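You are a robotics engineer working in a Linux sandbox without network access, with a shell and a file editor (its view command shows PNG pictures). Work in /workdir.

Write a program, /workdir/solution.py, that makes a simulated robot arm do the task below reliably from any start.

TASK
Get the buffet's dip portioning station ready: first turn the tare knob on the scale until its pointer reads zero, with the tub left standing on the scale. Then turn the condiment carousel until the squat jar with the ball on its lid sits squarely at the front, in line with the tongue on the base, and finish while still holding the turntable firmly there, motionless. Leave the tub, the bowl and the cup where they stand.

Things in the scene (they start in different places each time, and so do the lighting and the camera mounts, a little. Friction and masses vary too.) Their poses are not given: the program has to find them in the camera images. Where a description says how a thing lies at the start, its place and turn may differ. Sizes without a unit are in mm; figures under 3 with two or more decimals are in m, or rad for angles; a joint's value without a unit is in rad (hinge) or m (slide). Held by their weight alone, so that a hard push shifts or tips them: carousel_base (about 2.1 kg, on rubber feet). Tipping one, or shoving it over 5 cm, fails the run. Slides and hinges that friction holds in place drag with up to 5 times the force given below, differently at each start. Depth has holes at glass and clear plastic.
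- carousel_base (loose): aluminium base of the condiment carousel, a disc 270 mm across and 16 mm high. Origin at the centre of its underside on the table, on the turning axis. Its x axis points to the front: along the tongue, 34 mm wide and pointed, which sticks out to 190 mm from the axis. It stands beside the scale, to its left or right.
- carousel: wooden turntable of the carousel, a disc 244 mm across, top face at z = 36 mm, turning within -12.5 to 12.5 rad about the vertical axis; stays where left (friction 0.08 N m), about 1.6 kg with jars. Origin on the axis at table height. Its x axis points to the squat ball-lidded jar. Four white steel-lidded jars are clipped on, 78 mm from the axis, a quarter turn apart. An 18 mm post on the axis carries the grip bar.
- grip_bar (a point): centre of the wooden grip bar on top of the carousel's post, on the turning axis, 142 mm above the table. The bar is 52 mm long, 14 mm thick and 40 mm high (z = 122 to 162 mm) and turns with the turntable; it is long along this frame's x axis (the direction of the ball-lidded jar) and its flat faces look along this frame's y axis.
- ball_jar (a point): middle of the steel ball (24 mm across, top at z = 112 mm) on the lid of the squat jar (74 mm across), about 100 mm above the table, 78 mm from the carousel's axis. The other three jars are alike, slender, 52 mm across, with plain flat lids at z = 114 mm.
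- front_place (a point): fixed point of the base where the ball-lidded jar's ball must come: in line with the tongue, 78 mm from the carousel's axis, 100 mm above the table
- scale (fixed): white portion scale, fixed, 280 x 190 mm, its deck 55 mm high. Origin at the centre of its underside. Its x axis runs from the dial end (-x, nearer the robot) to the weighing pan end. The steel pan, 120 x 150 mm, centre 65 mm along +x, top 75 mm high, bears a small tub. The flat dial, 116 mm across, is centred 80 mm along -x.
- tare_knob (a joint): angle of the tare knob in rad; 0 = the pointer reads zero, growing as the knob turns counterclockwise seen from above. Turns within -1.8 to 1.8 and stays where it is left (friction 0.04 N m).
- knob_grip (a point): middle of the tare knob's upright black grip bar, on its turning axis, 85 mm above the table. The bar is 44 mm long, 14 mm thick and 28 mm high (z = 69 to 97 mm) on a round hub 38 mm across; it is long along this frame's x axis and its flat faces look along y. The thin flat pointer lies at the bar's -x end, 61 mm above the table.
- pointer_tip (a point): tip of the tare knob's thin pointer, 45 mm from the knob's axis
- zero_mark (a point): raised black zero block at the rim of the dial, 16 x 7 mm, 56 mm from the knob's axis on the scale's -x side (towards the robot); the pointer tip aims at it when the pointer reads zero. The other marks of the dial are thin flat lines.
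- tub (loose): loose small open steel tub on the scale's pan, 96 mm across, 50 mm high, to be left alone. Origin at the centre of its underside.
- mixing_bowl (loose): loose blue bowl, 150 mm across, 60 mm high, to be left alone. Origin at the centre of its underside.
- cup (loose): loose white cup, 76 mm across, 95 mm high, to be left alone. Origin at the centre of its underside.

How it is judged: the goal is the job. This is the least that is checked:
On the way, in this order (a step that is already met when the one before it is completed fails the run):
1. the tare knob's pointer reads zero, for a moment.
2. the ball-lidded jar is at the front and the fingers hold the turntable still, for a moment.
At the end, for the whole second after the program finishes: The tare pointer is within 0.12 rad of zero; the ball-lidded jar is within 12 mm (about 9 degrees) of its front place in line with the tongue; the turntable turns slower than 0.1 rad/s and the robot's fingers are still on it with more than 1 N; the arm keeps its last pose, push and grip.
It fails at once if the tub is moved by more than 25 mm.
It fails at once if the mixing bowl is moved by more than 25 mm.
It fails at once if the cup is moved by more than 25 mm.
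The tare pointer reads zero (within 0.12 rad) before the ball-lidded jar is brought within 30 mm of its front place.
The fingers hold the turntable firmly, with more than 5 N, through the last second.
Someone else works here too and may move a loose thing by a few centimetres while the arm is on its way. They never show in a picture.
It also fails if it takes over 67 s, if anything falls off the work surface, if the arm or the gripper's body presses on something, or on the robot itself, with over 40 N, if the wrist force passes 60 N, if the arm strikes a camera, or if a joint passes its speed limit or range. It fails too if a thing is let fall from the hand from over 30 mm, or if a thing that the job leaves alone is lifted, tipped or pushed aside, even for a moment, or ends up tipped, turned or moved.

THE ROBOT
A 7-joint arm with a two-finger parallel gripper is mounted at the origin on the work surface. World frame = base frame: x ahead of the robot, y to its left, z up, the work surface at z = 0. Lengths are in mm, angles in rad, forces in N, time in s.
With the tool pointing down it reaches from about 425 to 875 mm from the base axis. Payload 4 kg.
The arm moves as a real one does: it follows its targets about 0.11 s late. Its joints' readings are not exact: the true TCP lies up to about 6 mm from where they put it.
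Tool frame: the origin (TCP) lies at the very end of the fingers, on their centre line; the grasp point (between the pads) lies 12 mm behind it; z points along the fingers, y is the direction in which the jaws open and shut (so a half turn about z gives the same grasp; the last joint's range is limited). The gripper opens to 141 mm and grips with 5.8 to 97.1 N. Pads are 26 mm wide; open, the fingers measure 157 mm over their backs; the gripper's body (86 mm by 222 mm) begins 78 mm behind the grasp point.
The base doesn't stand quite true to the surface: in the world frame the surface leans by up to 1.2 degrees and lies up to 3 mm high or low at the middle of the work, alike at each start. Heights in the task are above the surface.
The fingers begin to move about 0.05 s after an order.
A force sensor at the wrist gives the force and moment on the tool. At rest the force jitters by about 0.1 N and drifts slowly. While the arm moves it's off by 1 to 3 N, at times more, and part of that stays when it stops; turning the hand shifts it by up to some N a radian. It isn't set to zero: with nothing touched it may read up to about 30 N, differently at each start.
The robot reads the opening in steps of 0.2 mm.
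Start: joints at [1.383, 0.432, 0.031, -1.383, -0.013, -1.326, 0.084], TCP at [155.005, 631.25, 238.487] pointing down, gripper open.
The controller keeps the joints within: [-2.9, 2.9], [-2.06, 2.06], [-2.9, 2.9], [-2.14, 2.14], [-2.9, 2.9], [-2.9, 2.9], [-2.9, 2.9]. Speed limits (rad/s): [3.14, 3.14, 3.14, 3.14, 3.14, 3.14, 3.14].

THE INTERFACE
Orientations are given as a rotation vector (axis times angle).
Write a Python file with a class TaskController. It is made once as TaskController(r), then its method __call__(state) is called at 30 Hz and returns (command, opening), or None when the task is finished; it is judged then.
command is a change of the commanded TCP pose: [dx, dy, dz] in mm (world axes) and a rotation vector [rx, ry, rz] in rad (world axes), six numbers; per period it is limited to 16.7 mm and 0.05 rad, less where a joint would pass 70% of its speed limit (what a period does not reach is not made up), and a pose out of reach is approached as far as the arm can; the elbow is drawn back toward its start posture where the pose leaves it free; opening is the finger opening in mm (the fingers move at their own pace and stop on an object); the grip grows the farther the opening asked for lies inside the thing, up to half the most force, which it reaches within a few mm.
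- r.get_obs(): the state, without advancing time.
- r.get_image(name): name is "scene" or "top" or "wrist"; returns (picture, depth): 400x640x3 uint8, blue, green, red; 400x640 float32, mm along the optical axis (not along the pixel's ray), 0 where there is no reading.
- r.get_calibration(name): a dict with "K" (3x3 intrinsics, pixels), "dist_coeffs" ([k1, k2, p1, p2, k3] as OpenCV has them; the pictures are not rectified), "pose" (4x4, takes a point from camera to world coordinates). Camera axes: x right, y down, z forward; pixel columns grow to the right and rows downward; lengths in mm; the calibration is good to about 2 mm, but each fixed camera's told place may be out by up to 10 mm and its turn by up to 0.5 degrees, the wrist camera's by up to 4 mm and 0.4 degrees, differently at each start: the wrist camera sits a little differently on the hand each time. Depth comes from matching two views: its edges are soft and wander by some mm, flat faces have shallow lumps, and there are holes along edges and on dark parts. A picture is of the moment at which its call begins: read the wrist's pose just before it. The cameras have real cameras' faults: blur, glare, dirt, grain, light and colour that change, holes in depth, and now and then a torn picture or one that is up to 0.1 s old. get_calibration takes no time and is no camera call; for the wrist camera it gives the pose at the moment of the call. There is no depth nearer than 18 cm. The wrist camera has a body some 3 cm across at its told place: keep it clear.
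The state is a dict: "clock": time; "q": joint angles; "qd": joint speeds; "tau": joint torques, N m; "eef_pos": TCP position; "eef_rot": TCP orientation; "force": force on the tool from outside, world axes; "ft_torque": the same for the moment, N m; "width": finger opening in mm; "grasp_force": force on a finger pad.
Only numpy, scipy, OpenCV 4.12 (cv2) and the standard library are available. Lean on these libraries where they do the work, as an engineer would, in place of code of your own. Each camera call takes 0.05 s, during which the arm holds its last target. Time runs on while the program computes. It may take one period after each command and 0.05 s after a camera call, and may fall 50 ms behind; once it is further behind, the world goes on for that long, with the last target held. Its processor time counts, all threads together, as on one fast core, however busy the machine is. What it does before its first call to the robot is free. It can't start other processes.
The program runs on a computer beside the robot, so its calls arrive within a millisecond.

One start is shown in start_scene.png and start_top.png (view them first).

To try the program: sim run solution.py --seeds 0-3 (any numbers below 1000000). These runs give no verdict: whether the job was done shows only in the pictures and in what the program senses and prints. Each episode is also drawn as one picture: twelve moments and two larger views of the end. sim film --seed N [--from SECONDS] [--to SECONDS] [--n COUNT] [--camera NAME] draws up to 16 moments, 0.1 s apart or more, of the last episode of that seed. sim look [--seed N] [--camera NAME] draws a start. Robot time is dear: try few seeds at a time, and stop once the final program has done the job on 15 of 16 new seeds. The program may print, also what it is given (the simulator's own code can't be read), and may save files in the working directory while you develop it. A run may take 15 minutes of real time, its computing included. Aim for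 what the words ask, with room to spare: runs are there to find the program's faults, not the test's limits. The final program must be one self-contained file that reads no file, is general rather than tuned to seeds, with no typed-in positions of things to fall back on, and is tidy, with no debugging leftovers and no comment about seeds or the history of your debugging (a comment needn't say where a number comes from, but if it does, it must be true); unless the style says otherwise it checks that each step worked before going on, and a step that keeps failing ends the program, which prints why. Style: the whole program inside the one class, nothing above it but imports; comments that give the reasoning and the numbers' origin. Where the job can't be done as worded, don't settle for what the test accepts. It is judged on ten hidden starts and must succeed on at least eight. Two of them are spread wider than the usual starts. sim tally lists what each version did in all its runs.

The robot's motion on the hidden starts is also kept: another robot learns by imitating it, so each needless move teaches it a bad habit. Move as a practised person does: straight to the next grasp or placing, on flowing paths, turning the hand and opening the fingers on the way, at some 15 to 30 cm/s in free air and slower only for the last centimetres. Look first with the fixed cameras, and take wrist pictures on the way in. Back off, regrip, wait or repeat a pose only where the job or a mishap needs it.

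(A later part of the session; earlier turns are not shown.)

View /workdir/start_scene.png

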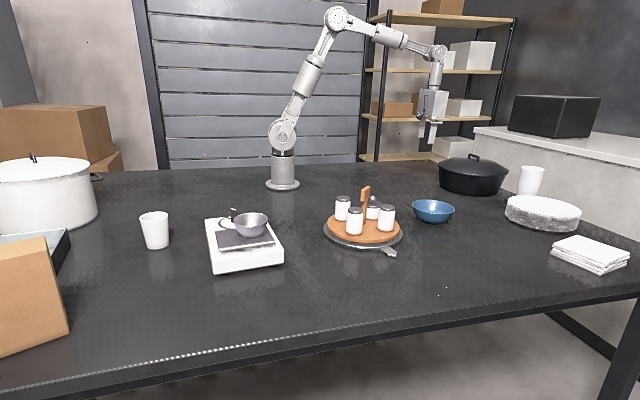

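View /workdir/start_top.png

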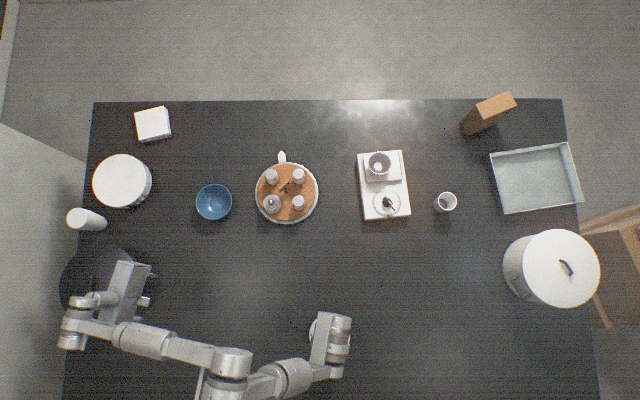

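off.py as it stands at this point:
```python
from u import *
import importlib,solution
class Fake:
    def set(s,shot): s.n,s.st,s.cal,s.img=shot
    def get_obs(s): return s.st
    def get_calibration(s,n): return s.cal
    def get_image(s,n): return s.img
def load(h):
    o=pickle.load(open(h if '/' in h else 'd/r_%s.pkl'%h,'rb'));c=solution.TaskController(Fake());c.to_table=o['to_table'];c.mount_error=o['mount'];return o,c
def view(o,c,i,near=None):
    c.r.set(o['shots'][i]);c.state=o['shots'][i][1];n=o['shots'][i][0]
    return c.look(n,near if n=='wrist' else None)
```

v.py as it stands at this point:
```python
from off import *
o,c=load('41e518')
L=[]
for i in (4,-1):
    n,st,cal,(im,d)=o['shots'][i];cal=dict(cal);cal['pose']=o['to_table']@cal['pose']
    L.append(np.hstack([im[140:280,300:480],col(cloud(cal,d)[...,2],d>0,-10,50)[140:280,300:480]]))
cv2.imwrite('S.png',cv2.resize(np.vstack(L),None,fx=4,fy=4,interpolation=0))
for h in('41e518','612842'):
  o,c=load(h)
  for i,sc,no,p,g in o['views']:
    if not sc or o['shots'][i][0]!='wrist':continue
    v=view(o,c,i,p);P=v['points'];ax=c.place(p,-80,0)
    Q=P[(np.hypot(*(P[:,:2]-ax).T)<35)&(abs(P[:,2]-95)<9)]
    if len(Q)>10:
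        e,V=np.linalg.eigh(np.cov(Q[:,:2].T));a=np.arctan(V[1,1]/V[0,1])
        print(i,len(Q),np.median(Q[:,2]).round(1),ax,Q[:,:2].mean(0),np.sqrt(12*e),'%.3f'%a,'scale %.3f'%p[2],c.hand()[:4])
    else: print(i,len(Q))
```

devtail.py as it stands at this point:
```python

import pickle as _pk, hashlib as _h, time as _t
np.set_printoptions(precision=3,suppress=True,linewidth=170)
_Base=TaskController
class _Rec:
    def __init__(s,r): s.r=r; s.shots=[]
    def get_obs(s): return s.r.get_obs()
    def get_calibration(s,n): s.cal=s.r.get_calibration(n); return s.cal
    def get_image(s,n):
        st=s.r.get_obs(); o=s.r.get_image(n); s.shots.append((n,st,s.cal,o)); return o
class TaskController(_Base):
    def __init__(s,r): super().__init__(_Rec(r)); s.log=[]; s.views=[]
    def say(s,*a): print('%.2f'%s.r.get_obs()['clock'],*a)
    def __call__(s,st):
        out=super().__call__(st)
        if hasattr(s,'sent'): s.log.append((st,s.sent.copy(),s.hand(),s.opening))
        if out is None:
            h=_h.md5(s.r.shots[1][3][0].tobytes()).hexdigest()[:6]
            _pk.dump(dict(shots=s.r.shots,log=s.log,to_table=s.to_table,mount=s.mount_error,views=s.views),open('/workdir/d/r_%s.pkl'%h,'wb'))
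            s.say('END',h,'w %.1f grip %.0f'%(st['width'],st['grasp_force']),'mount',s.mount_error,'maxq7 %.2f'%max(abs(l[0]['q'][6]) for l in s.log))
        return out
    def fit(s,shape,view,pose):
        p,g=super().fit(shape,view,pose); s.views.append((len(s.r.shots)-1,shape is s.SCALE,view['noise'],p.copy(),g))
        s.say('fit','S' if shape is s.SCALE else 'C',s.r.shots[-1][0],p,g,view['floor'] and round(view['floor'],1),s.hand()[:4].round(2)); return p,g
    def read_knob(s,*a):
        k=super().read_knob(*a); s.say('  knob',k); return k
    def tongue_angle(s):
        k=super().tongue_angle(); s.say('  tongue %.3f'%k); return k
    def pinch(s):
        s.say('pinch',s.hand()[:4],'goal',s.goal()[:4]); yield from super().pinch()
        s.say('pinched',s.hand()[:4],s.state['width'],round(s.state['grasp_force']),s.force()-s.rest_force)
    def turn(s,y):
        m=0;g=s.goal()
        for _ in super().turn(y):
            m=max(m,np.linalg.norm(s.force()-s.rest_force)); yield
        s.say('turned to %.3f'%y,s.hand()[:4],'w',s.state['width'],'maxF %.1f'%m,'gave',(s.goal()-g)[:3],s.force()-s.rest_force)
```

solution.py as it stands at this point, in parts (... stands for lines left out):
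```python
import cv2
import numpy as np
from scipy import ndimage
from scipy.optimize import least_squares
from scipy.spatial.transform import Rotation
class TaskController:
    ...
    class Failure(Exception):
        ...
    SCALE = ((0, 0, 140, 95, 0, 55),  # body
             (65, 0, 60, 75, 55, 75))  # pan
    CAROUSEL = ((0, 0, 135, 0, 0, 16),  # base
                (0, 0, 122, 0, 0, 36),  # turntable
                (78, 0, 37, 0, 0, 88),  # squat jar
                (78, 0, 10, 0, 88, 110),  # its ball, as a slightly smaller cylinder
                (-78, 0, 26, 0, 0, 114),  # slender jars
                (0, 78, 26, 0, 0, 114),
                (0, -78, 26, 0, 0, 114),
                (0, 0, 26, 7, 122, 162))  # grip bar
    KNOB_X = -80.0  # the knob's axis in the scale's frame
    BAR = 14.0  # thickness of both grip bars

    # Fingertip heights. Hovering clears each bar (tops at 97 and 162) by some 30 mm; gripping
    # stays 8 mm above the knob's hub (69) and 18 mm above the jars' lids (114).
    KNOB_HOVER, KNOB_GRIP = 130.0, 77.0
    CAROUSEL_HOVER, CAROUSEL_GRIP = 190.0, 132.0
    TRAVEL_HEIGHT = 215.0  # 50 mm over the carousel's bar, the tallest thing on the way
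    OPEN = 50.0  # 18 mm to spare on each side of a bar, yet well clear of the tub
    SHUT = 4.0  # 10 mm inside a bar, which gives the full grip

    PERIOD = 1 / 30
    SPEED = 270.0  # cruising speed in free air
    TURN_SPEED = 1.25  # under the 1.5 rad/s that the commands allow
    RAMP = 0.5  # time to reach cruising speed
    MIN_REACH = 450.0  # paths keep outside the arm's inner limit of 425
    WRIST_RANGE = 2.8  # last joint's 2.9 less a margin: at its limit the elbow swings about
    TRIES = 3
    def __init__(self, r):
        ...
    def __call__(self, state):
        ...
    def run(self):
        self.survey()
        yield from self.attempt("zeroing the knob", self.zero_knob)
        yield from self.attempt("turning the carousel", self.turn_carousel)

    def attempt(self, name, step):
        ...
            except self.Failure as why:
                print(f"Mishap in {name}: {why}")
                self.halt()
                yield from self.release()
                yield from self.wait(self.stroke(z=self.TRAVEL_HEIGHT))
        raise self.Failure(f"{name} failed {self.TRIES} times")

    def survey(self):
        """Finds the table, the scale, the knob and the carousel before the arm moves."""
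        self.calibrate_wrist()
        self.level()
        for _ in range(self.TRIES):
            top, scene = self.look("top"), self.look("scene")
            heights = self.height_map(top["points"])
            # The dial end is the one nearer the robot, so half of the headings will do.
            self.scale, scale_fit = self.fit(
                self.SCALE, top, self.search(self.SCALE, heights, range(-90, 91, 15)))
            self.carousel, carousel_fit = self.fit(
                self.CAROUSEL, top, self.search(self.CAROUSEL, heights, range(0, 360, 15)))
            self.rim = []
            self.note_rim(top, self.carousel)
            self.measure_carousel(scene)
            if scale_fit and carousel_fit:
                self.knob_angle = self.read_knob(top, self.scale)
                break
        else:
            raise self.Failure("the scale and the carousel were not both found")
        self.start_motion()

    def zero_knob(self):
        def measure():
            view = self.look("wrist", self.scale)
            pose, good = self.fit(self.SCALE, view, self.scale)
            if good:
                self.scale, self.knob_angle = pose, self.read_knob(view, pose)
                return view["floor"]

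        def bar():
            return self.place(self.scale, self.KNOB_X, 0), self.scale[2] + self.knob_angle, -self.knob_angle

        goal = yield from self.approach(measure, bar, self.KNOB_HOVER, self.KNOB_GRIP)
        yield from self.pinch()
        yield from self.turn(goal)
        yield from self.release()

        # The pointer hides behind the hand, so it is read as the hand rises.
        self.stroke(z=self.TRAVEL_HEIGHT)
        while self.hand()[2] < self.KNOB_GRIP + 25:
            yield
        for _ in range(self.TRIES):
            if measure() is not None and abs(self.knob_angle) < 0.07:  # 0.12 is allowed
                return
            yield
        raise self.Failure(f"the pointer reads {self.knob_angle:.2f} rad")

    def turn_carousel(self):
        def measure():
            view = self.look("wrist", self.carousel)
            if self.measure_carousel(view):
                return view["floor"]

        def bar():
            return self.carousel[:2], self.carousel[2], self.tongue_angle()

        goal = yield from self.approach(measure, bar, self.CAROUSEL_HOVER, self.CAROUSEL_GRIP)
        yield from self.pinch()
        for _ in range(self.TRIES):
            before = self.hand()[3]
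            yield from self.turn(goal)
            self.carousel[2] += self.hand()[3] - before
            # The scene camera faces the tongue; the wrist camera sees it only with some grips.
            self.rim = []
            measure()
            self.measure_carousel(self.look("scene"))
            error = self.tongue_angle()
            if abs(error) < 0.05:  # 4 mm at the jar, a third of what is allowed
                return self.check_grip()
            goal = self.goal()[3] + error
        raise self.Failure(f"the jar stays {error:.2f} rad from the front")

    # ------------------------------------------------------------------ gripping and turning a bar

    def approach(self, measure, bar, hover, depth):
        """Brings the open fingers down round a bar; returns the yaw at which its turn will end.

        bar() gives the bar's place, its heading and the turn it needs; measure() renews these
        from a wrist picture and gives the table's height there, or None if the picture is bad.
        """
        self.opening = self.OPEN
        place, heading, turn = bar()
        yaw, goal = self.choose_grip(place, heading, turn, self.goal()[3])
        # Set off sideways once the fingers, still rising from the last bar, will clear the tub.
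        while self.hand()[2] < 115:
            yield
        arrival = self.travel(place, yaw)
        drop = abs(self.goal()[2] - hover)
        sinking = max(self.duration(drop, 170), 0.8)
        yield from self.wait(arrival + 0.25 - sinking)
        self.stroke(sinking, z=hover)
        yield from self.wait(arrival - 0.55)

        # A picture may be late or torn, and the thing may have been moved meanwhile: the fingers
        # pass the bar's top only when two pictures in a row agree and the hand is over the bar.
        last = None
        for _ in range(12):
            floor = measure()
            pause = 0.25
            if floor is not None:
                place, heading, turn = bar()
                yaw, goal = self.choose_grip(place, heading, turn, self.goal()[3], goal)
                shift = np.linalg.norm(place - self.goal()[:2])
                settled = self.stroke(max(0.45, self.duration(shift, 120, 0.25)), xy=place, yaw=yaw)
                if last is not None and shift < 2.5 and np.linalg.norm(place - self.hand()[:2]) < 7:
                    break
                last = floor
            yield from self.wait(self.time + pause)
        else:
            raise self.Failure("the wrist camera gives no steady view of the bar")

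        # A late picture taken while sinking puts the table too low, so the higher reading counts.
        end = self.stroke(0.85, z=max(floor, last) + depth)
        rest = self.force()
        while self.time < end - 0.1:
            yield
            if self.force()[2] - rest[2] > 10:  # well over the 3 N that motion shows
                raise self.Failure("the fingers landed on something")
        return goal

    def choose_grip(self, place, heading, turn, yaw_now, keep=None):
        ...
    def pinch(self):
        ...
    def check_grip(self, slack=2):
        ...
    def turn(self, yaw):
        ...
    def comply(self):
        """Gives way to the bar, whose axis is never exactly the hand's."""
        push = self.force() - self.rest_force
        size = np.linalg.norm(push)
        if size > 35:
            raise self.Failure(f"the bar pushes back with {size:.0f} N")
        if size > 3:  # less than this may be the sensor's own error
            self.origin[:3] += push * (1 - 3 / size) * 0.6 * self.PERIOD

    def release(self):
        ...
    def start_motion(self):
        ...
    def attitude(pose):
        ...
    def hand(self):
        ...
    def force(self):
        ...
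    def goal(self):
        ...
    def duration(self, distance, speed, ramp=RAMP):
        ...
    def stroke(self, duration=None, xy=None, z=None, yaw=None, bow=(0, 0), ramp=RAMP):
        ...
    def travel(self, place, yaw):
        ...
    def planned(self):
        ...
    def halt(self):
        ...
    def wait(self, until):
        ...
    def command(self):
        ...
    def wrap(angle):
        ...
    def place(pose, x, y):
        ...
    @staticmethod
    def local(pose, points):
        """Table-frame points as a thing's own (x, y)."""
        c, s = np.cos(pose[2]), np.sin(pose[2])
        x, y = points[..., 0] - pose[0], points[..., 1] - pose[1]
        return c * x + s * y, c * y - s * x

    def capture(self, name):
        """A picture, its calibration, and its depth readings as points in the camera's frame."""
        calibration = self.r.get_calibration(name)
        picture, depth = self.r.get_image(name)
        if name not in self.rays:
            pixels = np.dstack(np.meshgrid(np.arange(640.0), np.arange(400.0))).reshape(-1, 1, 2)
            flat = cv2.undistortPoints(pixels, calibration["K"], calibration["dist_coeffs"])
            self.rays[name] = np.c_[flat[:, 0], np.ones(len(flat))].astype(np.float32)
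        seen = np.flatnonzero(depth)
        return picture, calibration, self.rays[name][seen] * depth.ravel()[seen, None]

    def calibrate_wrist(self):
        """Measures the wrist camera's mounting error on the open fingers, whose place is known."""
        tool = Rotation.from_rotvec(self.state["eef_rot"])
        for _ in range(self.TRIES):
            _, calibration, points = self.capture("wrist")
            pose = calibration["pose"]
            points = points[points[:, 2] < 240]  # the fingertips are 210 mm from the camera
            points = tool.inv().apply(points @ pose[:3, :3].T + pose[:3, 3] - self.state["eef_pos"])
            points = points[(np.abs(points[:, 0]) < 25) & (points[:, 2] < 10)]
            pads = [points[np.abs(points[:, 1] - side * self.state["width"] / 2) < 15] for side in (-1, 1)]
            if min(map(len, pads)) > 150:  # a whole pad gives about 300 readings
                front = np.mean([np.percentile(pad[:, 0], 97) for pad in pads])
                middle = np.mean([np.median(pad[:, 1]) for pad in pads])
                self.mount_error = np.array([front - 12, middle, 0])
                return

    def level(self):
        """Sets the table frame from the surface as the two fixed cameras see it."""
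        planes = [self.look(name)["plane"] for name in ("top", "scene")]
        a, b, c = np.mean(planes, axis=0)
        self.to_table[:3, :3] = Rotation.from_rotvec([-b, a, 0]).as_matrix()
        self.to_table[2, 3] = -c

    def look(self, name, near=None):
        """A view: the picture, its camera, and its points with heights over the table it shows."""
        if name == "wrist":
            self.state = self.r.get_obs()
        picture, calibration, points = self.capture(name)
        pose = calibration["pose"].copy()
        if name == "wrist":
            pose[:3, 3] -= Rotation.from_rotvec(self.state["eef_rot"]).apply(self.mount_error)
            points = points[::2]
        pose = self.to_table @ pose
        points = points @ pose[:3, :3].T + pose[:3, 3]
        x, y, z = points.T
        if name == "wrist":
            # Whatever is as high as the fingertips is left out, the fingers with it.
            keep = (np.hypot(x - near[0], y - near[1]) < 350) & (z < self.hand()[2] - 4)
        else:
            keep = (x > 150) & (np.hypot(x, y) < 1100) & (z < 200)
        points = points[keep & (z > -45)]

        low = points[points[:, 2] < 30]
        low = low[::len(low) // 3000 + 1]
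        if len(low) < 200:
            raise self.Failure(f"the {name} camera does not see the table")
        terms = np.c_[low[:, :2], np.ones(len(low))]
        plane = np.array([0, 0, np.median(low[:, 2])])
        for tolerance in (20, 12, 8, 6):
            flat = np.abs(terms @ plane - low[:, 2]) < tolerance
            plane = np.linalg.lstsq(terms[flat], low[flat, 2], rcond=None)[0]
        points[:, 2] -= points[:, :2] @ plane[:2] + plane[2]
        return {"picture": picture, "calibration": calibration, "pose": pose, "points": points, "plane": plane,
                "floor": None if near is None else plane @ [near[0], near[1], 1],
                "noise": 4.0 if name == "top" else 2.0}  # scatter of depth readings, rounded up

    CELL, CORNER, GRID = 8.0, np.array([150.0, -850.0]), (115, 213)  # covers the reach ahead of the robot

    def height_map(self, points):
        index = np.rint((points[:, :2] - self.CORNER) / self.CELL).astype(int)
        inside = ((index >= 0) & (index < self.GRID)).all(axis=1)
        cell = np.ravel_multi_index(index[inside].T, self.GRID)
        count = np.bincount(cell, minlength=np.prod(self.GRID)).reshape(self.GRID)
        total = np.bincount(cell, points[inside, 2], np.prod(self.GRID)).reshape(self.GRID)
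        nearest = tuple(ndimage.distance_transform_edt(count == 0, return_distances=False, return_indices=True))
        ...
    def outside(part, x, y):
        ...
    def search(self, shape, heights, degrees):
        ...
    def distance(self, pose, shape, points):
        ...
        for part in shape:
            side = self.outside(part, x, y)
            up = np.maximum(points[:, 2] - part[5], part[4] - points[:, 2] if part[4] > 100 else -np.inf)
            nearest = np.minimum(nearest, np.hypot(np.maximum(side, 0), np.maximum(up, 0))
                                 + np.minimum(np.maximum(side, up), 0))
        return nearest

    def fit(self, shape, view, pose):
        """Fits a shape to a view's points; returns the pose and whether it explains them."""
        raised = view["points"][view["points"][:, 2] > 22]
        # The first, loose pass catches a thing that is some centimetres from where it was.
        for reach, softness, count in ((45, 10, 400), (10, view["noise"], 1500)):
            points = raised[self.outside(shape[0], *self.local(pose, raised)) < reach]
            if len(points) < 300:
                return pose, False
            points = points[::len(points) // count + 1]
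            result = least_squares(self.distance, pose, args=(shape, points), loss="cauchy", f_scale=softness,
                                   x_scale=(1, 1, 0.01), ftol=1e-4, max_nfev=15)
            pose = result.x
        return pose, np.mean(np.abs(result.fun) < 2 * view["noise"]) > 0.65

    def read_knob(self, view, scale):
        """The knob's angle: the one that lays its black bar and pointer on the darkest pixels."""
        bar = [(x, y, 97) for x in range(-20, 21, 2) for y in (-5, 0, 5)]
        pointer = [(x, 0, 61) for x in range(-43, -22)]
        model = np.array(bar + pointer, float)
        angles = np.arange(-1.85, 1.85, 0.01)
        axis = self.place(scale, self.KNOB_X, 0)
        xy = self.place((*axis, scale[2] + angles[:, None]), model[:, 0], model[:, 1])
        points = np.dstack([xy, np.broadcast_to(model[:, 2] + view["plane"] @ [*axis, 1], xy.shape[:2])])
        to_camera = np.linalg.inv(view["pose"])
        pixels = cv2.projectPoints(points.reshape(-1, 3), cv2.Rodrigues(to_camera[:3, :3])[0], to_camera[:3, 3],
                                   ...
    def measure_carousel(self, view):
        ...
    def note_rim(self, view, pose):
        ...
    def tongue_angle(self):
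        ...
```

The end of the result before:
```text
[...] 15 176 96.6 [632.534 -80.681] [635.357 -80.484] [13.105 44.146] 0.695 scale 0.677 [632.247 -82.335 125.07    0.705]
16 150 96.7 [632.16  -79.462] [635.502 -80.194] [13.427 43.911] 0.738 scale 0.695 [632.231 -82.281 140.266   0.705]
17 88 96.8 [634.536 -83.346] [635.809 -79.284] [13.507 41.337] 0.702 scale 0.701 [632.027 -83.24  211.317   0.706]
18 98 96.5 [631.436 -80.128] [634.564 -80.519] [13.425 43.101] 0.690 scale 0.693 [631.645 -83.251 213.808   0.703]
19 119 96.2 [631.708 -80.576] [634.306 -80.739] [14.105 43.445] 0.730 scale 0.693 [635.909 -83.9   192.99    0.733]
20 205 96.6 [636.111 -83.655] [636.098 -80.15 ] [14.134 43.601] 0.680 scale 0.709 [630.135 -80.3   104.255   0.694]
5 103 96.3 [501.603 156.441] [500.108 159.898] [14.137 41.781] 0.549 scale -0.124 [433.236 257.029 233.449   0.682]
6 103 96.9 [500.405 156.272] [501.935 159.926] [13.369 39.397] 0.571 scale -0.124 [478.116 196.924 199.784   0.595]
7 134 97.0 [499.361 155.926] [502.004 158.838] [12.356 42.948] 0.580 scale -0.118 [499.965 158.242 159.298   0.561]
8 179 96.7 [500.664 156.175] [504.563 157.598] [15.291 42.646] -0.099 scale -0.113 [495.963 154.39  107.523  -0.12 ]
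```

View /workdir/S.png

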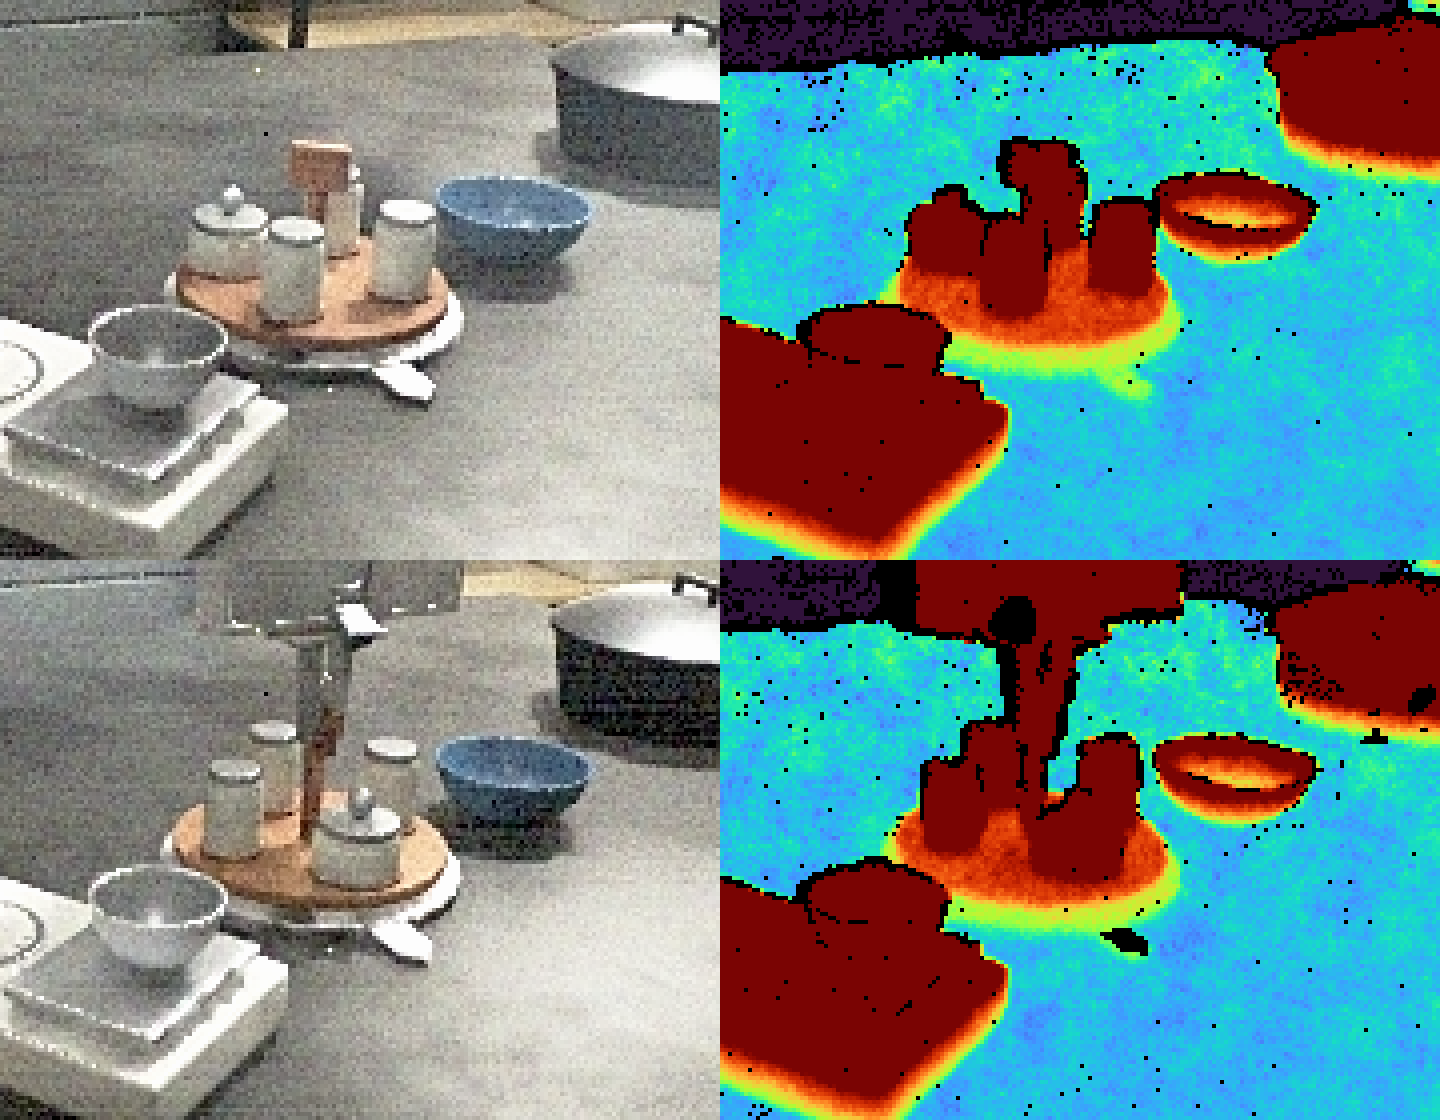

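```bash
cd /workdir; cat > v.py <<'E'
from off import *
L=[]
for i in range(12):
    o=pickle.load(open('d/s%d.pkl'%i,'rb'));c=solution.TaskController(Fake());c.state=o['st']
    def V(n,k):
        c.r.set((n,o['st'],o[n][0],o[n][1][k]));return c.look(n)
    out=''
    for k in range(3):
        top=V('top',k);h=c.height_map(top['points'])
        s,g=c.fit(c.SCALE,top,c.search(c.SCALE,h,range(-90,91,15)));p,g2=c.fit(c.CAROUSEL,top,c.search(c.CAROUSEL,h,range(0,360,15)))
        c.carousel=p;T=[]
        for v in(top,V('scene',k)):
            c.rim=[];c.measure_carousel(v)
            try:T.append('%.2f'%c.wrap(c.tongue_angle()+p[2]))
            except Exception:T.append('----')
        a=c.read_knob(top,s)
        out+=' | %d%d s%.2f k%.2f c%.2f %s'%(g,g2,s[2],a,p[2],T)
    print(i,out)
    ax=c.place(s,-80,0);tc=np.linalg.inv(top['pose']);cal=top['calibration']
    def pr(P):return cv2.projectPoints(np.array([P],float),cv2.Rodrigues(tc[:3,:3])[0],tc[:3,3],cal['K'],cal['dist_coeffs'])[0].ravel()
    z=61+top['plane']@[*ax,1];u=pr([*ax,z]);t=pr([*c.place((*ax,s[2]+a),-45,0),z]);u0=u.astype(int)-20
    im=cv2.resize(top['picture'][u0[1]:u0[1]+40,u0[0]:u0[0]+40],None,fx=8,fy=8,interpolation=cv2.INTER_CUBIC)
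    for q in(u,t):cv2.circle(im,tuple(((q-u0+.5)*8).astype(int)),3,(0,0,255),-1)
    L.append(im)
cv2.imwrite('S.png',np.vstack([np.hstack(L[i*4:i*4+4]) for i in range(3)]))
E
python3 v.py
```

View /workdir/S.png

```text
0  | 11 s-0.13 k0.70 c3.42 ['----', '0.36'] | 11 s-0.15 k0.73 c3.41 ['----', '0.36'] | 11 s-0.15 k0.74 c3.41 ['----', '0.35']
1  | 11 s0.68 k0.50 c4.05 ['----', '0.08'] | 11 s0.68 k0.53 c4.05 ['----', '0.09'] | 11 s0.69 k0.47 c4.06 ['----', '0.11']
2  | 11 s-0.38 k0.84 c4.67 ['----', '-0.37'] | 11 s-0.40 k0.85 c4.67 ['-0.40', '-0.37'] | 11 s-0.38 k0.84 c4.66 ['----', '-0.38']
3  | 11 s-0.57 k0.71 c4.60 ['-0.40', '-0.39'] | 11 s-0.56 k0.67 c4.60 ['-0.37', '-0.39'] | 11 s-0.56 k0.69 c4.58 ['-0.38', '-0.42']
4  | 11 s-0.40 k1.24 c2.10 ['----', '-0.06'] | 11 s-0.41 k1.26 c2.09 ['----', '-0.06'] | 11 s-0.40 k1.22 c2.10 ['----', '-0.07']
5  | 11 s0.14 k1.15 c3.97 ['----', '0.03'] | 11 s0.15 k1.17 c3.96 ['----', '0.03'] | 11 s0.14 k1.14 c3.95 ['----', '0.02']
6  | 11 s-0.25 k0.42 c1.37 ['----', '-0.23'] | 11 s-0.26 k0.47 c1.37 ['----', '-0.24'] | 11 s-0.26 k0.46 c1.37 ['----', '-0.24']
7  | 11 s-0.09 k0.50 c2.79 ['----', '0.30'] | 11 s-0.09 k0.54 c2.81 ['----', '0.31'] | 11 s-0.06 k0.38 c2.79 ['----', '0.30']
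8  | 11 s0.18 k1.13 c5.60 ['----', '0.09'] | 11 s0.17 k1.13 c5.61 ['0.08', '0.11'] | 11 s0.17 k1.11 c5.61 ['----', '0.11']
9  | 11 s-0.24 k0.62 c2.96 ['----', '-0.74'] | 11 s-0.24 k0.61 c2.95 ['----', '-0.75'] | 11 s-0.24 k0.60 c2.96 ['-0.74', '-0.74']
10  | 11 s-0.10 k0.57 c3.16 ['----', '-0.24'] | 11 s-0.10 k0.54 c3.16 ['----', '-0.24'] | 11 s-0.10 k0.54 c3.17 ['----', '-0.23']
11  | 11 s0.36 k1.05 c3.52 ['-0.23', '-0.23'] | 11 s0.35 k1.07 c3.54 ['----', '-0.22'] | 11 s0.35 k1.06 c0.40 ['----', '-0.27']
```

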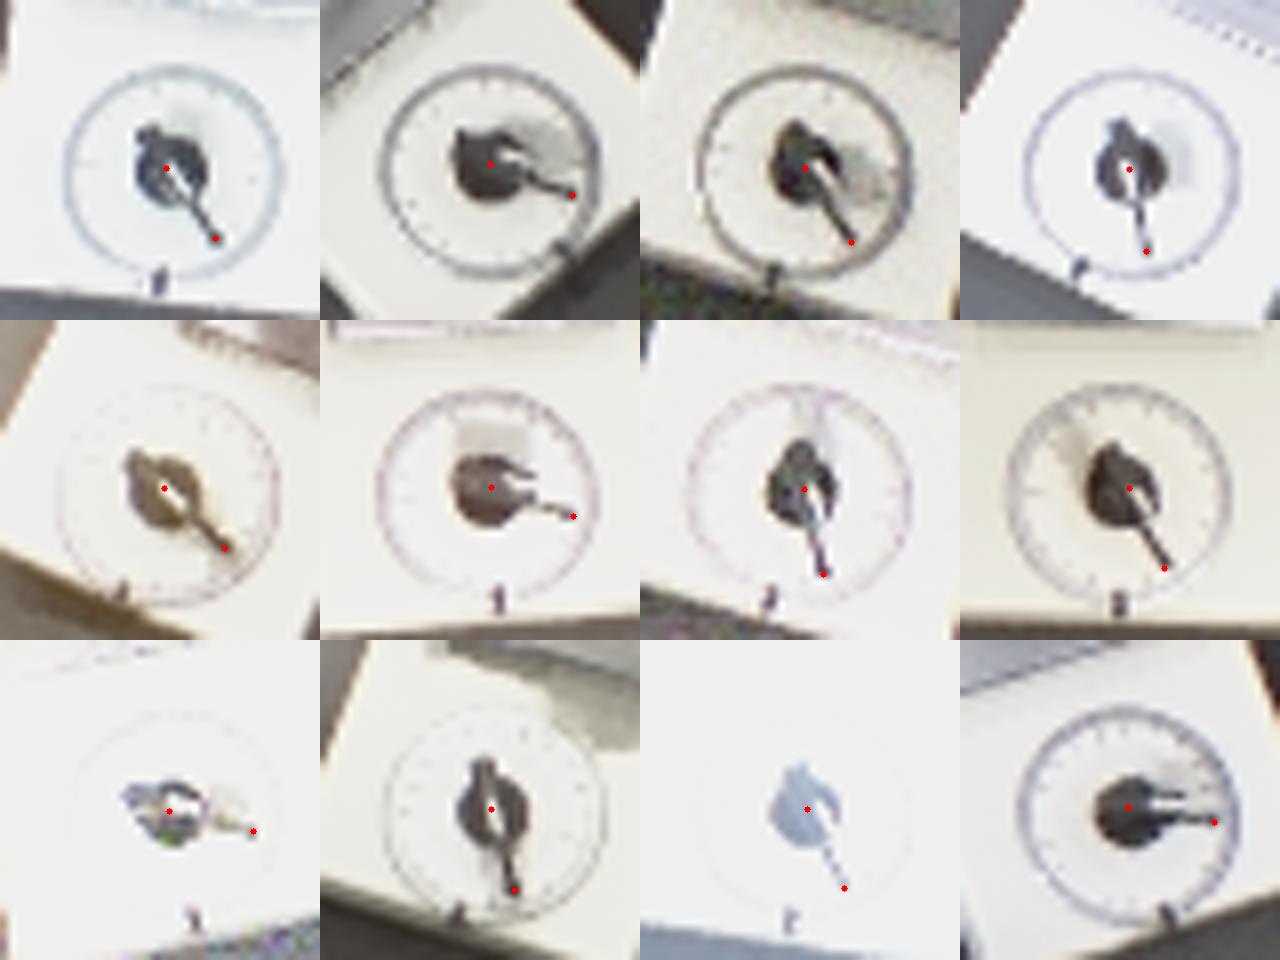

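```bash
cd /workdir; cat > ed.py <<'E'
import re
s=open('solution.py').read()
def sub(a,b):
    global s
    assert s.count(a)==1,(s.count(a),a); s=s.replace(a,b)
def func(name,new):
    global s
    m=re.search(r'    def %s\(.*?(?=\n\n    (?:def |@|# -|CELL)|\n*\Z)'%name,s,re.S); s=s[:m.start()]+new.strip('\n')+s[m.end():]
E
cat > e1.py <<'E'
exec(open('ed.py').read())
sub('''    # stays 8 mm above the knob's hub (69)''','''    # stays 10 mm above the knob's hub (69)''')
sub('130.0, 77.0','130.0, 79.0')
func('survey','''
    def survey(self):
        """Finds the table, the scale, the knob and the carousel before the arm moves."""
        self.calibrate_wrist()
        self.level()
        for _ in range(2 * self.TRIES):
            top, scene = self.look("top"), self.look("scene")
            heights = self.height_map(top["points"])
            # The dial end is the one nearer the robot, so half of the headings will do;
            # for the carousel a quarter will, since its fit tries each jar as the squat one.
            self.scale = self.fit(self.SCALE, top, self.search(self.SCALE, heights, range(-90, 91, 15)))
            self.carousel = self.search(self.CAROUSEL, heights, range(0, 360, 15))
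            self.rim = []
            found = self.measure_carousel(top)
            self.measure_carousel(scene, adopt=False)
            self.front = self.find_front()
            if found and self.scale is not None and self.front is not None:
                self.knob = np.r_[self.place(self.scale, self.KNOB_X, 0), self.read_pointer(top)]
                return self.start_motion()
        raise self.Failure("the scale, the carousel and its tongue were not all found")
''')
sub('''            # The dial end is the one nearer the robot, so half of the headings will do;
            # for the carousel a quarter will, since its fit tries each jar as the squat one.
''','''            # The dial end is the one nearer the robot, so half of the headings will do.
''')
func('zero_knob','''
    def zero_knob(self):
        def measure():
            view = self.look("wrist", self.scale)
            scale = self.fit(self.SCALE, view, self.scale)
            if scale is None:
                return None
            self.scale = scale
            knob = self.find_knob_bar(view)
            # Where the black bar gives no depth, the scale still tells where its axis is.
            self.knob = np.r_[self.place(scale, self.KNOB_X, 0), self.knob[2]] if knob is None else knob
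            return view["floor"]

        def grips():
            # The pointer reads zero when the knob's heading is the scale's. Only the grip with the
            # camera toward the pan is offered: with the other the hand would hide the scale.
            return self.knob[:2], [(self.knob[2], self.scale[2])]

        goal = yield from self.approach(measure, grips, self.KNOB_HOVER, self.KNOB_GRIP)
        yield from self.pinch()
        yield from self.turn(goal)
        self.check_grip()
        self.knob[2] = self.hand()[3]
        yield from self.release()

        # The fingers hide the knob, so it is seen again as the hand rises. If no picture shows it,
        # the flat grip at the right yaw has to do as proof.
        clear = self.hand()[2] + 30
        self.stroke(z=self.TRAVEL_HEIGHT)
        while self.hand()[2] < clear:
            yield
        for _ in range(self.TRIES):
            measure()
            error = self.wrap(self.knob[2] - self.scale[2])
            if abs(error) < 0.07:  # 0.12 is allowed, and a reading scatters by 0.02
                return
            yield
        raise self.Failure(f"the pointer reads {error:.2f} rad")
''')
func('turn_carousel','''
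    def turn_carousel(self):
        def measure():
            view = self.look("wrist", self.carousel)
            if not self.measure_carousel(view):
                return None
            front = self.find_front()
            self.front = self.front if front is None else front
            return view["floor"]

        def grips():
            # The bar can be gripped either way round, and turned either way round.
            jar = self.carousel[2]
            turn = self.wrap(self.front - jar)
            return self.carousel[:2], [(start, start + angle) for start in (jar, jar + np.pi)
                                       for angle in (turn, turn - np.copysign(2 * np.pi, turn))]

        goal = yield from self.approach(measure, grips, self.CAROUSEL_HOVER, self.CAROUSEL_GRIP)
        yield from self.pinch()
        for _ in range(self.TRIES):
            self.rim = []
            yield from self.turn(goal)
            # The scene camera faces the tongue; the wrist camera sees it only with some grips.
            # If neither shows it now, it lies where it did before the turn.
            self.carousel[2] = self.front
            seen = self.measure_carousel(self.look("scene"))
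            if measure() is None and not seen:
                continue
            error = self.wrap(self.front - self.carousel[2])
            if abs(error) < 0.05:  # 4 mm at the jar, a third of what is allowed
                return self.check_grip()
            goal += error
        raise self.Failure("the ball jar is not seen at the front")
''')
func('approach','''
    def approach(self, measure, grips, hover, depth):
        """Brings the open fingers down round a bar; returns the yaw at which its turn will end.

        grips() gives the bar's place and the yaws at which a turn may start and end. measure()
        renews them from a wrist picture and gives the table's height there, or None if it cannot.
        """
        self.opening = self.OPEN
        place, turns = grips()
        yaw, goal = self.choose_grip(place, turns)
        # Set off sideways once the fingers, still rising from the last bar, will clear the tub.
        while self.hand()[2] < 115:
            yield
        arrival = self.travel(place, yaw)
        sinking = max(self.duration(abs(self.goal()[2] - hover), 170), 0.8)
        yield from self.wait(arrival + 0.25 - sinking)
        self.stroke(sinking, z=hover)
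        yield from self.wait(arrival - 0.55)

        # A picture may be torn or late, and the thing may have been moved meanwhile: the fingers
        # pass the bar's top only when two pictures agree and the hand is over the bar.
        floors = []
        for _ in range(12):
            floor = measure()
            place, turns = grips()
            shift = place - self.goal()[:2]
            agrees = np.linalg.norm(shift) < 3
            # A late picture shows the bar ahead by up to 0.1 s of travel, which is about as far
            # as the hand trails its target.
            trail = (self.sent - self.hand())[:2]
            late = not agrees and shift @ trail > 0 and np.linalg.norm(shift) < 1.3 * np.linalg.norm(trail)
            if floor is not None and not (late and floors):
                floors.append(floor)
                yaw, goal = self.choose_grip(place, turns)
                twist = abs(yaw - self.goal()[3])
                self.stroke(max(0.45, self.duration(np.linalg.norm(shift), 150, 0.25),
                                self.duration(twist, self.TURN_SPEED, 0.25)), xy=place, yaw=yaw)
                away = self.goal() - self.hand()
                if len(floors) > 1 and agrees and np.linalg.norm(away[:2]) < 8 and abs(away[3]) < 0.15:
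                    break
            yield from self.wait(self.time + 0.25)
        else:
            raise self.Failure("the wrist camera gives no steady view of the bar")

        # A late picture taken while sinking puts the table too low, so the higher reading counts.
        end = self.stroke(0.85, z=max(floors[-2:]) + depth)
        rest = self.force()
        while self.time < end - 0.2:
            yield
            if self.force()[2] - rest[2] > 10:  # well over the 3 N that motion shows
                raise self.Failure("the fingers landed on something")
        return goal
''')
func('choose_grip','''
    def choose_grip(self, place, turns):
        """The start and end yaw that fit the last joint's range with the least turning in all.

        With the ball jar facing the robot, no choice quite fits. The hand then starts up to
        0.35 rad ahead of the bar, and the closing jaws turn the bar that far.
        """
        middle = np.arctan2(place[1], place[0]) + self.wrist_offset
        choices = []
        for start, end in turns:
            for whole in 2 * np.pi * np.arange(-3, 4):
                yaw = np.clip(start + whole, middle - self.WRIST_RANGE, middle + self.WRIST_RANGE)
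                ahead = abs(start + whole - yaw)
                over = max(abs(end + whole - middle) - self.WRIST_RANGE, 0)
                cost = abs(yaw - self.goal()[3]) + abs(end - start) + 20 * ahead + 150 * over
                choices.append((cost, yaw, end + whole))
        return min(choices)[1:]
''')
sub('* 0.6 * self.PERIOD','* 0.8 * self.PERIOD  # mm/s per N')
sub('front - 12, middle, 0])','front - 13, middle, 0])  # a pad is 26 mm wide')
func('capture','''
    def capture(self, name):
        """A picture, its depth, its calibration, and each pixel's ray at unit depth."""
        calibration = self.r.get_calibration(name)
        picture, depth = self.r.get_image(name)
        if name not in self.rays:
            pixels = np.dstack(np.meshgrid(np.arange(640.0), np.arange(400.0))).reshape(-1, 1, 2)
            flat = cv2.undistortPoints(pixels, calibration["K"], calibration["dist_coeffs"])
            self.rays[name] = np.c_[flat[:, 0], np.ones(len(flat))].astype(np.float32)
        return cv2.cvtColor(picture, cv2.COLOR_BGR2GRAY), depth.ravel(), calibration, self.rays[name]
''')
sub('"""A picture, its depth,','"""A grey picture, its depth,')
sub('''            _, calibration, points = self.capture("wrist")
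            pose = calibration["pose"]
            points = points[points[:, 2] < 240]  # the fingertips are 210 mm from the camera
''','''            _, depth, calibration, rays = self.capture("wrist")
            near = (depth > 0) & (depth < 240)  # the fingertips are 210 mm from the camera
            pose, points = calibration["pose"], rays[near] * depth[near, None]
''')
func('look','''
    def look(self, name, near=None):
        """A view: the picture, its camera, and its points with heights over the table it shows.

        The wide wrist view is cut down to the neighbourhood of the pose `near`.
        """
        self.state = self.r.get_obs()
        grey, depth, calibration, rays = self.capture(name)
        pose = calibration["pose"].copy()
        if name == "wrist":
            pose[:3, 3] -= Rotation.from_rotvec(self.state["eef_rot"]).apply(self.mount_error)
        pose = (self.to_table @ pose).astype(np.float32)
        rays = rays @ pose[:3, :3].T
        points = rays * depth[:, None] + pose[:3, 3]
        x, y, z = points.T
        if name == "wrist":
            # Whatever is as high as the fingertips is left out, the fingers with it.
            keep = ((x - near[0]) ** 2 + (y - near[1]) ** 2 < 300 ** 2) & (z < self.hand()[2] - 4)
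        else:
            keep = (x > 150) & (x * x + y * y < 1100 ** 2) & (z < 200)
        points = points[keep & (z > -45) & (depth > 0)].astype(float)

        low = points[points[:, 2] < 30]
        low = low[::len(low) // 3000 + 1]
        if len(low) < 200:
            raise self.Failure(f"the {name} camera does not see the table")
        terms = np.c_[low[:, :2], np.ones(len(low))]
        plane = np.array([0, 0, np.median(low[:, 2])])
        for tolerance in (20, 12, 8, 6):
            flat = np.abs(terms @ plane - low[:, 2]) < tolerance
            plane = np.linalg.lstsq(terms[flat], low[flat, 2], rcond=None)[0]
        points[:, 2] -= points[:, :2] @ plane[:2] + plane[2]
        return {"grey": grey, "calibration": calibration, "pose": pose, "points": points, "plane": plane,
                "floor": None if near is None else plane @ [near[0], near[1], 1],
                "glare": rays[(depth == 0) & (grey.ravel() > 225) & (rays[:, 2] < 0)],
                "noise": 4.0 if name == "top" else 2.0}  # scatter of depth readings, rounded up
''')
func('fit','''
    def fit(self, shape, view, pose):
        """The pose at which a shape fits a view's points, or None if it leaves many unexplained."""
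        height = view["points"][:, 2]
        raised = view["points"][(height > 22) & (height < shape[-1][5] + view["noise"] * 2)]
        # The first, loose pass catches a thing that is some centimetres from where it was.
        for reach, softness, count in ((60, 10, 500), (10, view["noise"] / 2, 2000)):
            points = raised[self.outside(shape[0], *self.local(pose, raised)) < reach]
            if len(points) < 300:
                return None
            points = points[::len(points) // count + 1]
            if shape is self.CAROUSEL and reach == 10:
                # The four jars fit nearly as well a quarter turn on, so all four ways are compared.
                pose = min((pose + [0, 0, k * np.pi / 2] for k in (0, 1, -1, 2)),
                           key=lambda p: np.minimum(np.abs(self.distance(p, shape, points)), 15).sum())
            result = least_squares(self.distance, pose, args=(shape, points), loss="cauchy", f_scale=softness,
                                   x_scale=(1, 1, 0.01), ftol=1e-4, max_nfev=15)
            pose = result.x
        return pose if np.mean(np.abs(result.fun) < 2 * view["noise"]) > 0.7 else None
''')
func('read_knob','''
    def read_pointer(self, view):
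        """The knob's heading: the one that lays the black pointer and bar on the darkest pixels."""
        pointer = [(x, 0, 61) for x in range(-43, -22)]
        bar = [(x, y, 97) for x in range(9, 22, 2) for y in (-3, 0, 3)]  # its other end has a white stripe
        model = np.array(pointer + bar, float)
        headings = self.scale[2] + np.arange(-1.8, 1.81, 0.02)
        axis = self.place(self.scale, self.KNOB_X, 0)
        xy = self.place((*axis, headings[:, None]), model[:, 0], model[:, 1])
        points = np.dstack([xy, np.broadcast_to(model[:, 2] + view["plane"] @ [*axis, 1], xy.shape[:2])])
        to_camera = np.linalg.inv(view["pose"].astype(float))
        pixels = cv2.projectPoints(points.reshape(-1, 3), cv2.Rodrigues(to_camera[:3, :3])[0], to_camera[:3, 3],
                                   view["calibration"]["K"], view["calibration"]["dist_coeffs"])[0]
        shade = cv2.remap(view["grey"], pixels.reshape(xy.shape).astype(np.float32), None, cv2.INTER_LINEAR)
        score = shade[:, :len(pointer)].mean(axis=1) + 0.3 * shade[:, len(pointer):].mean(axis=1)
        return headings[np.argmin(ndimage.gaussian_filter1d(score, 2, mode="nearest"))]

    def find_knob_bar(self, view):
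        """The knob's pose from the top face of its bar, or None unless that face is seen whole."""
        points = view["points"][np.abs(view["points"][:, 2] - 97) < 7, :2]
        points = points[np.linalg.norm(points - self.place(self.scale, self.KNOB_X, 0), axis=1) < 35]
        if len(points) < 80:
            return None
        variances, axes = np.linalg.eigh(np.cov(points.T))
        width, length = np.sqrt(12 * variances)  # of an evenly filled rectangle
        if abs(length - 44) > 4 or abs(width - self.BAR) > 4:
            return None
        # Both ends look alike in depth: the heading is the one nearer to the last known.
        change = self.wrap(2 * (np.arctan2(axes[1, 1], axes[0, 1]) - self.knob[2])) / 2
        return np.r_[points.mean(axis=0), self.knob[2] + change]
''')
func('measure_carousel','''
    def measure_carousel(self, view, adopt=True):
        """Fits the carousel, and notes the bearing from the ball jar of the points round its base."""
        pose = self.fit(self.CAROUSEL, view, self.carousel)
        if pose is None:
            return False
        if adopt:
            self.carousel = pose
        # Glare on the aluminium leaves holes in depth: such pixels are put at the tongue's height.
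        eye, rays = view["pose"][:3, 3], view["glare"]
        glare = eye + rays * ((view["plane"] @ [*pose[:2], 1] + self.TONGUE_TOP - eye[2]) / rays[:, 2:])
        glare[:, 2] = 0.75 * self.TONGUE_TOP  # half a vote each, as the table can glare too
        points = np.vstack([view["points"], glare])
        x, y = self.local(pose, points)
        ring = np.abs(np.hypot(x, y) - 157) < 15  # between the base's edge and the tongue's point
        self.rim.append(np.c_[np.arctan2(y[ring], x[ring]), points[ring, 2]])
        return True
''')
func('note_rim','@@@'); sub('@@@\n\n','')
func('tongue_angle','''
    def find_front(self):
        """The tongue's heading by the views noted since the turntable last turned, or None."""
        bearing, height = np.vstack(self.rim + [np.zeros((0, 2))]).T
        # +1 at the tongue's height, -1 on the table and on anything too tall.
        vote = np.where(height < 20, np.clip(2 * height / self.TONGUE_TOP - 1, -1, 1), -1)
        bins = np.rint(np.degrees(bearing) * 2).astype(int) % 720  # half degrees
        votes = np.bincount(bins, vote, 720) / (np.bincount(bins, minlength=720) + 1)
        # The tongue's 34 mm span 12.5 degrees of the ring.
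        score = ndimage.gaussian_filter1d(ndimage.uniform_filter1d(votes, 25, mode="wrap"), 3, mode="wrap")
        if score.max() < 0.25:
            return None
        return self.wrap(self.carousel[2] + np.radians(np.argmax(score) / 2))
''')
sub('''    BAR = 14.0''','''    TONGUE_TOP = 11.0  # as measured in the depth pictures
    BAR = 14.0''')
open('solution.py','w').write(s.rstrip()+'\n')
s=open('devtail.py').read()
a=s.index('    def fit');b=s.index('    def pinch')
s=s[:a]+'''    def fit(s,shape,view,pose):
        p=super().fit(shape,view,pose); s.views.append((len(s.r.shots)-1,shape is s.SCALE,view['noise'],pose.copy() if p is None else p.copy(),p is not None))
        s.say('fit','S' if shape is s.SCALE else 'C','top' if view['noise']==4 else s.r.shots[-1][0],p,view['floor'] and round(view['floor'],1),s.hand()[:4].round(2)); return p
    def read_pointer(s,*a):
        k=super().read_pointer(*a); s.say('  pointer %.2f'%k); return k
    def find_knob_bar(s,*a):
        k=super().find_knob_bar(*a); s.say('  bar',k,'axis',s.place(s.scale,-80,0)); return k
    def find_front(s):
        k=super().find_front(); s.say('  front',k and round(k,3)); return k
'''+s[b:]
open('devtail.py','w').write(s)
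E
python3 e1.py
cat > v.py <<'E'
from off import *
import time
for i in range(12):
    o=pickle.load(open('d/s%d.pkl'%i,'rb'));c=solution.TaskController(Fake());c.state=o['st']
    def V(n,k):
        c.r.set((n,o['st'],o[n][0],o[n][1][k]));return c.look(n)
    out=''
    for k in range(3):
        top=V('top',k);h=c.height_map(top['points'])
        c.scale=s=c.fit(c.SCALE,top,c.search(c.SCALE,h,range(-90,91,15)));c.carousel=c.search(c.CAROUSEL,h,range(0,360,15))
        T=[];R=[]
        for v in(top,V('scene',k)):
            c.rim=[];c.measure_carousel(v);R+=c.rim;f=c.find_front()
            T.append('%.2f/%s'%(c.carousel[2]%6.283,f and round(f,2)))
        c.rim=R
        out+=' | s%.2f k%.2f %s %.2f'%(s[2],c.read_pointer(top)-s[2],' '.join(T),c.find_front())
    print(i,out)
for h in('41e518','612842'):
  o,c=load(h);c.knob=np.zeros(3)
  for i,sc,no,p,g in o['views']:
    if o['shots'][i][0]!='wrist':continue
    t=time.process_time()
    v=view(o,c,i,p)
    if sc:
        c.scale=c.fit(c.SCALE,v,p+[8,-8,.02]);print(i,c.scale,c.place(c.scale,-80,0),c.find_knob_bar(v),'%.3f'%(time.process_time()-t))
    else:
        c.carousel=p;c.rim=[];c.measure_carousel(v);q=c.carousel;print(i,q,c.find_front(),'%.3f'%(time.process_time()-t),end=' basin ')
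        for d in(30,50,70):
            n=0
            for a in np.arange(8)*np.pi/4:
                r=c.fit(c.CAROUSEL,v,q+[d*np.cos(a),d*np.sin(a),.25*(-1)**int(a)]);n+=r is not None and np.linalg.norm((r-q)*[1,1,100])<2.5
                if r is not None and np.linalg.norm((r-q)*[1,1,100])>2.5:print('BAD',r-q,end='')
            print(n,end=' ')
        print()
E
OMP_NUM_THREADS=1 python3 v.py
```

```text
0  | s-0.13 k0.66 3.42/0.33 3.41/0.35 0.34 | s-0.14 k0.72 3.42/None 3.41/0.36 0.35 | s-0.15 k0.74 3.42/None 3.41/0.35 0.34
1  | s0.68 k0.52 4.05/None 4.04/0.07 0.05 | s0.69 k0.50 4.05/None 4.04/0.07 0.07 | s0.69 k0.50 4.06/None 4.04/0.08 0.06
2  | s-0.38 k0.84 4.68/None 4.66/-0.39 -0.40 | s-0.39 k0.84 4.67/-0.41 4.66/-0.39 -0.40 | s-0.37 k0.82 4.66/-0.4 4.65/-0.38 -0.38
3  | s-0.57 k0.70 4.60/-0.4 4.61/-0.38 -0.38 | s-0.56 k0.64 4.60/-0.37 4.60/-0.38 -0.38 | s-0.56 k0.68 4.58/-0.39 4.61/-0.38 -0.37
4  | s-0.40 k1.24 2.10/None 2.11/-0.05 -0.05 | s-0.41 k1.26 2.09/None 2.10/-0.05 -0.05 | s-0.41 k1.24 2.10/-0.05 2.11/-0.06 -0.06
5  | s0.14 k1.16 3.96/None 3.98/0.03 0.04 | s0.15 k1.18 3.96/None 3.98/0.04 0.06 | s0.14 k1.14 3.96/None 3.98/0.05 0.05
6  | s-0.25 k0.40 1.37/None 1.36/-0.24 -0.24 | s-0.26 k0.48 1.37/-0.23 1.36/-0.25 -0.24 | s-0.25 k0.42 1.37/None 1.37/-0.24 -0.23
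7  | s-0.09 k0.48 2.79/None 2.78/0.29 0.28 | s-0.08 k0.46 2.81/0.28 2.78/0.28 0.27 | s-0.08 k0.44 2.79/0.25 2.80/0.28 0.26
8  | s0.17 k1.12 5.60/0.11 5.61/0.09 0.10 | s0.17 k1.12 5.61/0.08 5.60/0.1 0.09 | s0.18 k1.12 5.61/None 5.61/0.11 0.11
9  | s-0.24 k0.62 2.95/None 2.94/None -0.75 | s-0.24 k0.60 2.95/None 2.93/-0.76 -0.76 | s-0.23 k0.56 2.95/-0.73 2.94/-0.75 -0.75
10  | s-0.10 k0.60 3.15/None 3.18/-0.22 -0.21 | s-0.10 k0.56 3.15/None 3.18/-0.22 -0.23 | s-0.09 k0.50 3.16/None 3.17/-0.22 -0.22
11  | s0.36 k1.04 1.93/-0.24 1.95/-0.21 -0.21 | s0.34 k1.08 1.94/None 1.96/-0.23 -0.24 | s0.36 k1.06 1.95/None 1.95/-0.23 -0.23
5 [695.239 -31.03    0.706] [634.376 -82.95 ] None 0.088
6 [695.396 -31.445   0.704] [634.399 -83.207] None 0.052
7 [696.074 -31.886   0.705] [635.125 -83.705] [633.804 -81.037   1.265] 0.049
8 [695.872 -30.759   0.735] [636.528 -84.409] [635.193 -80.308   0.721] 0.040
9 [695.681 -31.324   0.697] [634.342 -82.682] [634.739 -80.774   0.726] 0.038
10 [694.124 -29.011   0.71 ] [633.472 -81.178] [634.214 -80.711   0.716] 0.053
11 [693.327 -29.719   0.711] [632.706 -81.921] [635.109 -79.18    0.707] 0.061
12 [693.46  -29.285   0.696] [632.048 -80.555] [634.27  -80.175   0.717] 0.041
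13 [694.042 -30.305   0.69 ] [632.339 -81.225] [633.607 -80.718   0.717] 0.067
14 [693.61  -28.067   0.707] [632.776 -80.021] [635.338 -80.634   0.703] 0.076
15 [693.909 -29.254   0.713] [633.378 -81.561] [635.155 -80.684   0.701] 0.075
16 [694.811 -30.174   0.7  ] [633.623 -81.71 ] [635.42  -80.214   0.734] 0.055
17 [693.388 -29.342   0.677] [631.019 -79.443] [635.266 -79.893   0.688] 0.056
18 [692.988 -29.083   0.698] [631.713 -80.516] [634.315 -80.277   0.695] 0.060
19 [694.322 -31.055   0.698] [633.012 -82.446] [634.092 -80.531   0.711] 0.061
20 [694.622 -29.639   0.693] [633.069 -80.741] [635.652 -80.371   0.687] 0.059
21 [498.451 259.176   4.059] 0.07927450023528237 0.071 basin 8 8 8 
22 [498.875 259.269   4.058] 0.0782552893127999 0.066 basin 8 8 8 
23 [499.279 258.94    4.057] 0.08646891615988572 0.072 basin 8 8 BAD [ 0.012 -0.306  4.717]5 
24 [501.534 258.93    6.365] None 0.068 basin 8 8 4 
5 [581.245 146.445  -0.123] [501.848 156.248] [499.968 159.529   0.557] 0.109
6 [580.03  146.287  -0.122] [500.62  155.985] None 0.051
7 [578.963 146.261  -0.12 ] [499.535 155.813] [501.537 158.653   0.578] 0.051
8 [579.405 145.902  -0.12 ] [499.976 155.445] [503.355 157.956  -0.118] 0.056
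9 [ 551.264 -293.911    3.423] 0.3515945759738486 0.089 basin 8 8 8 
10 [ 560.219 -314.596    3.444] 0.37219351858167293 0.051 basin 8 8 8 
11 [ 550.75  -293.841    3.424] 0.3524019101805589 0.074 basin 8 8 6 
12 [ 550.669 -293.464    3.42 ] 0.3485906716982754 0.070 basin 8 8 6 
13 [ 550.778 -293.624    3.425] 0.35339855865861125 0.070 basin 8 8 6 
14 [ 554.154 -292.57     0.362] None 0.077 basin 8 7 5
```

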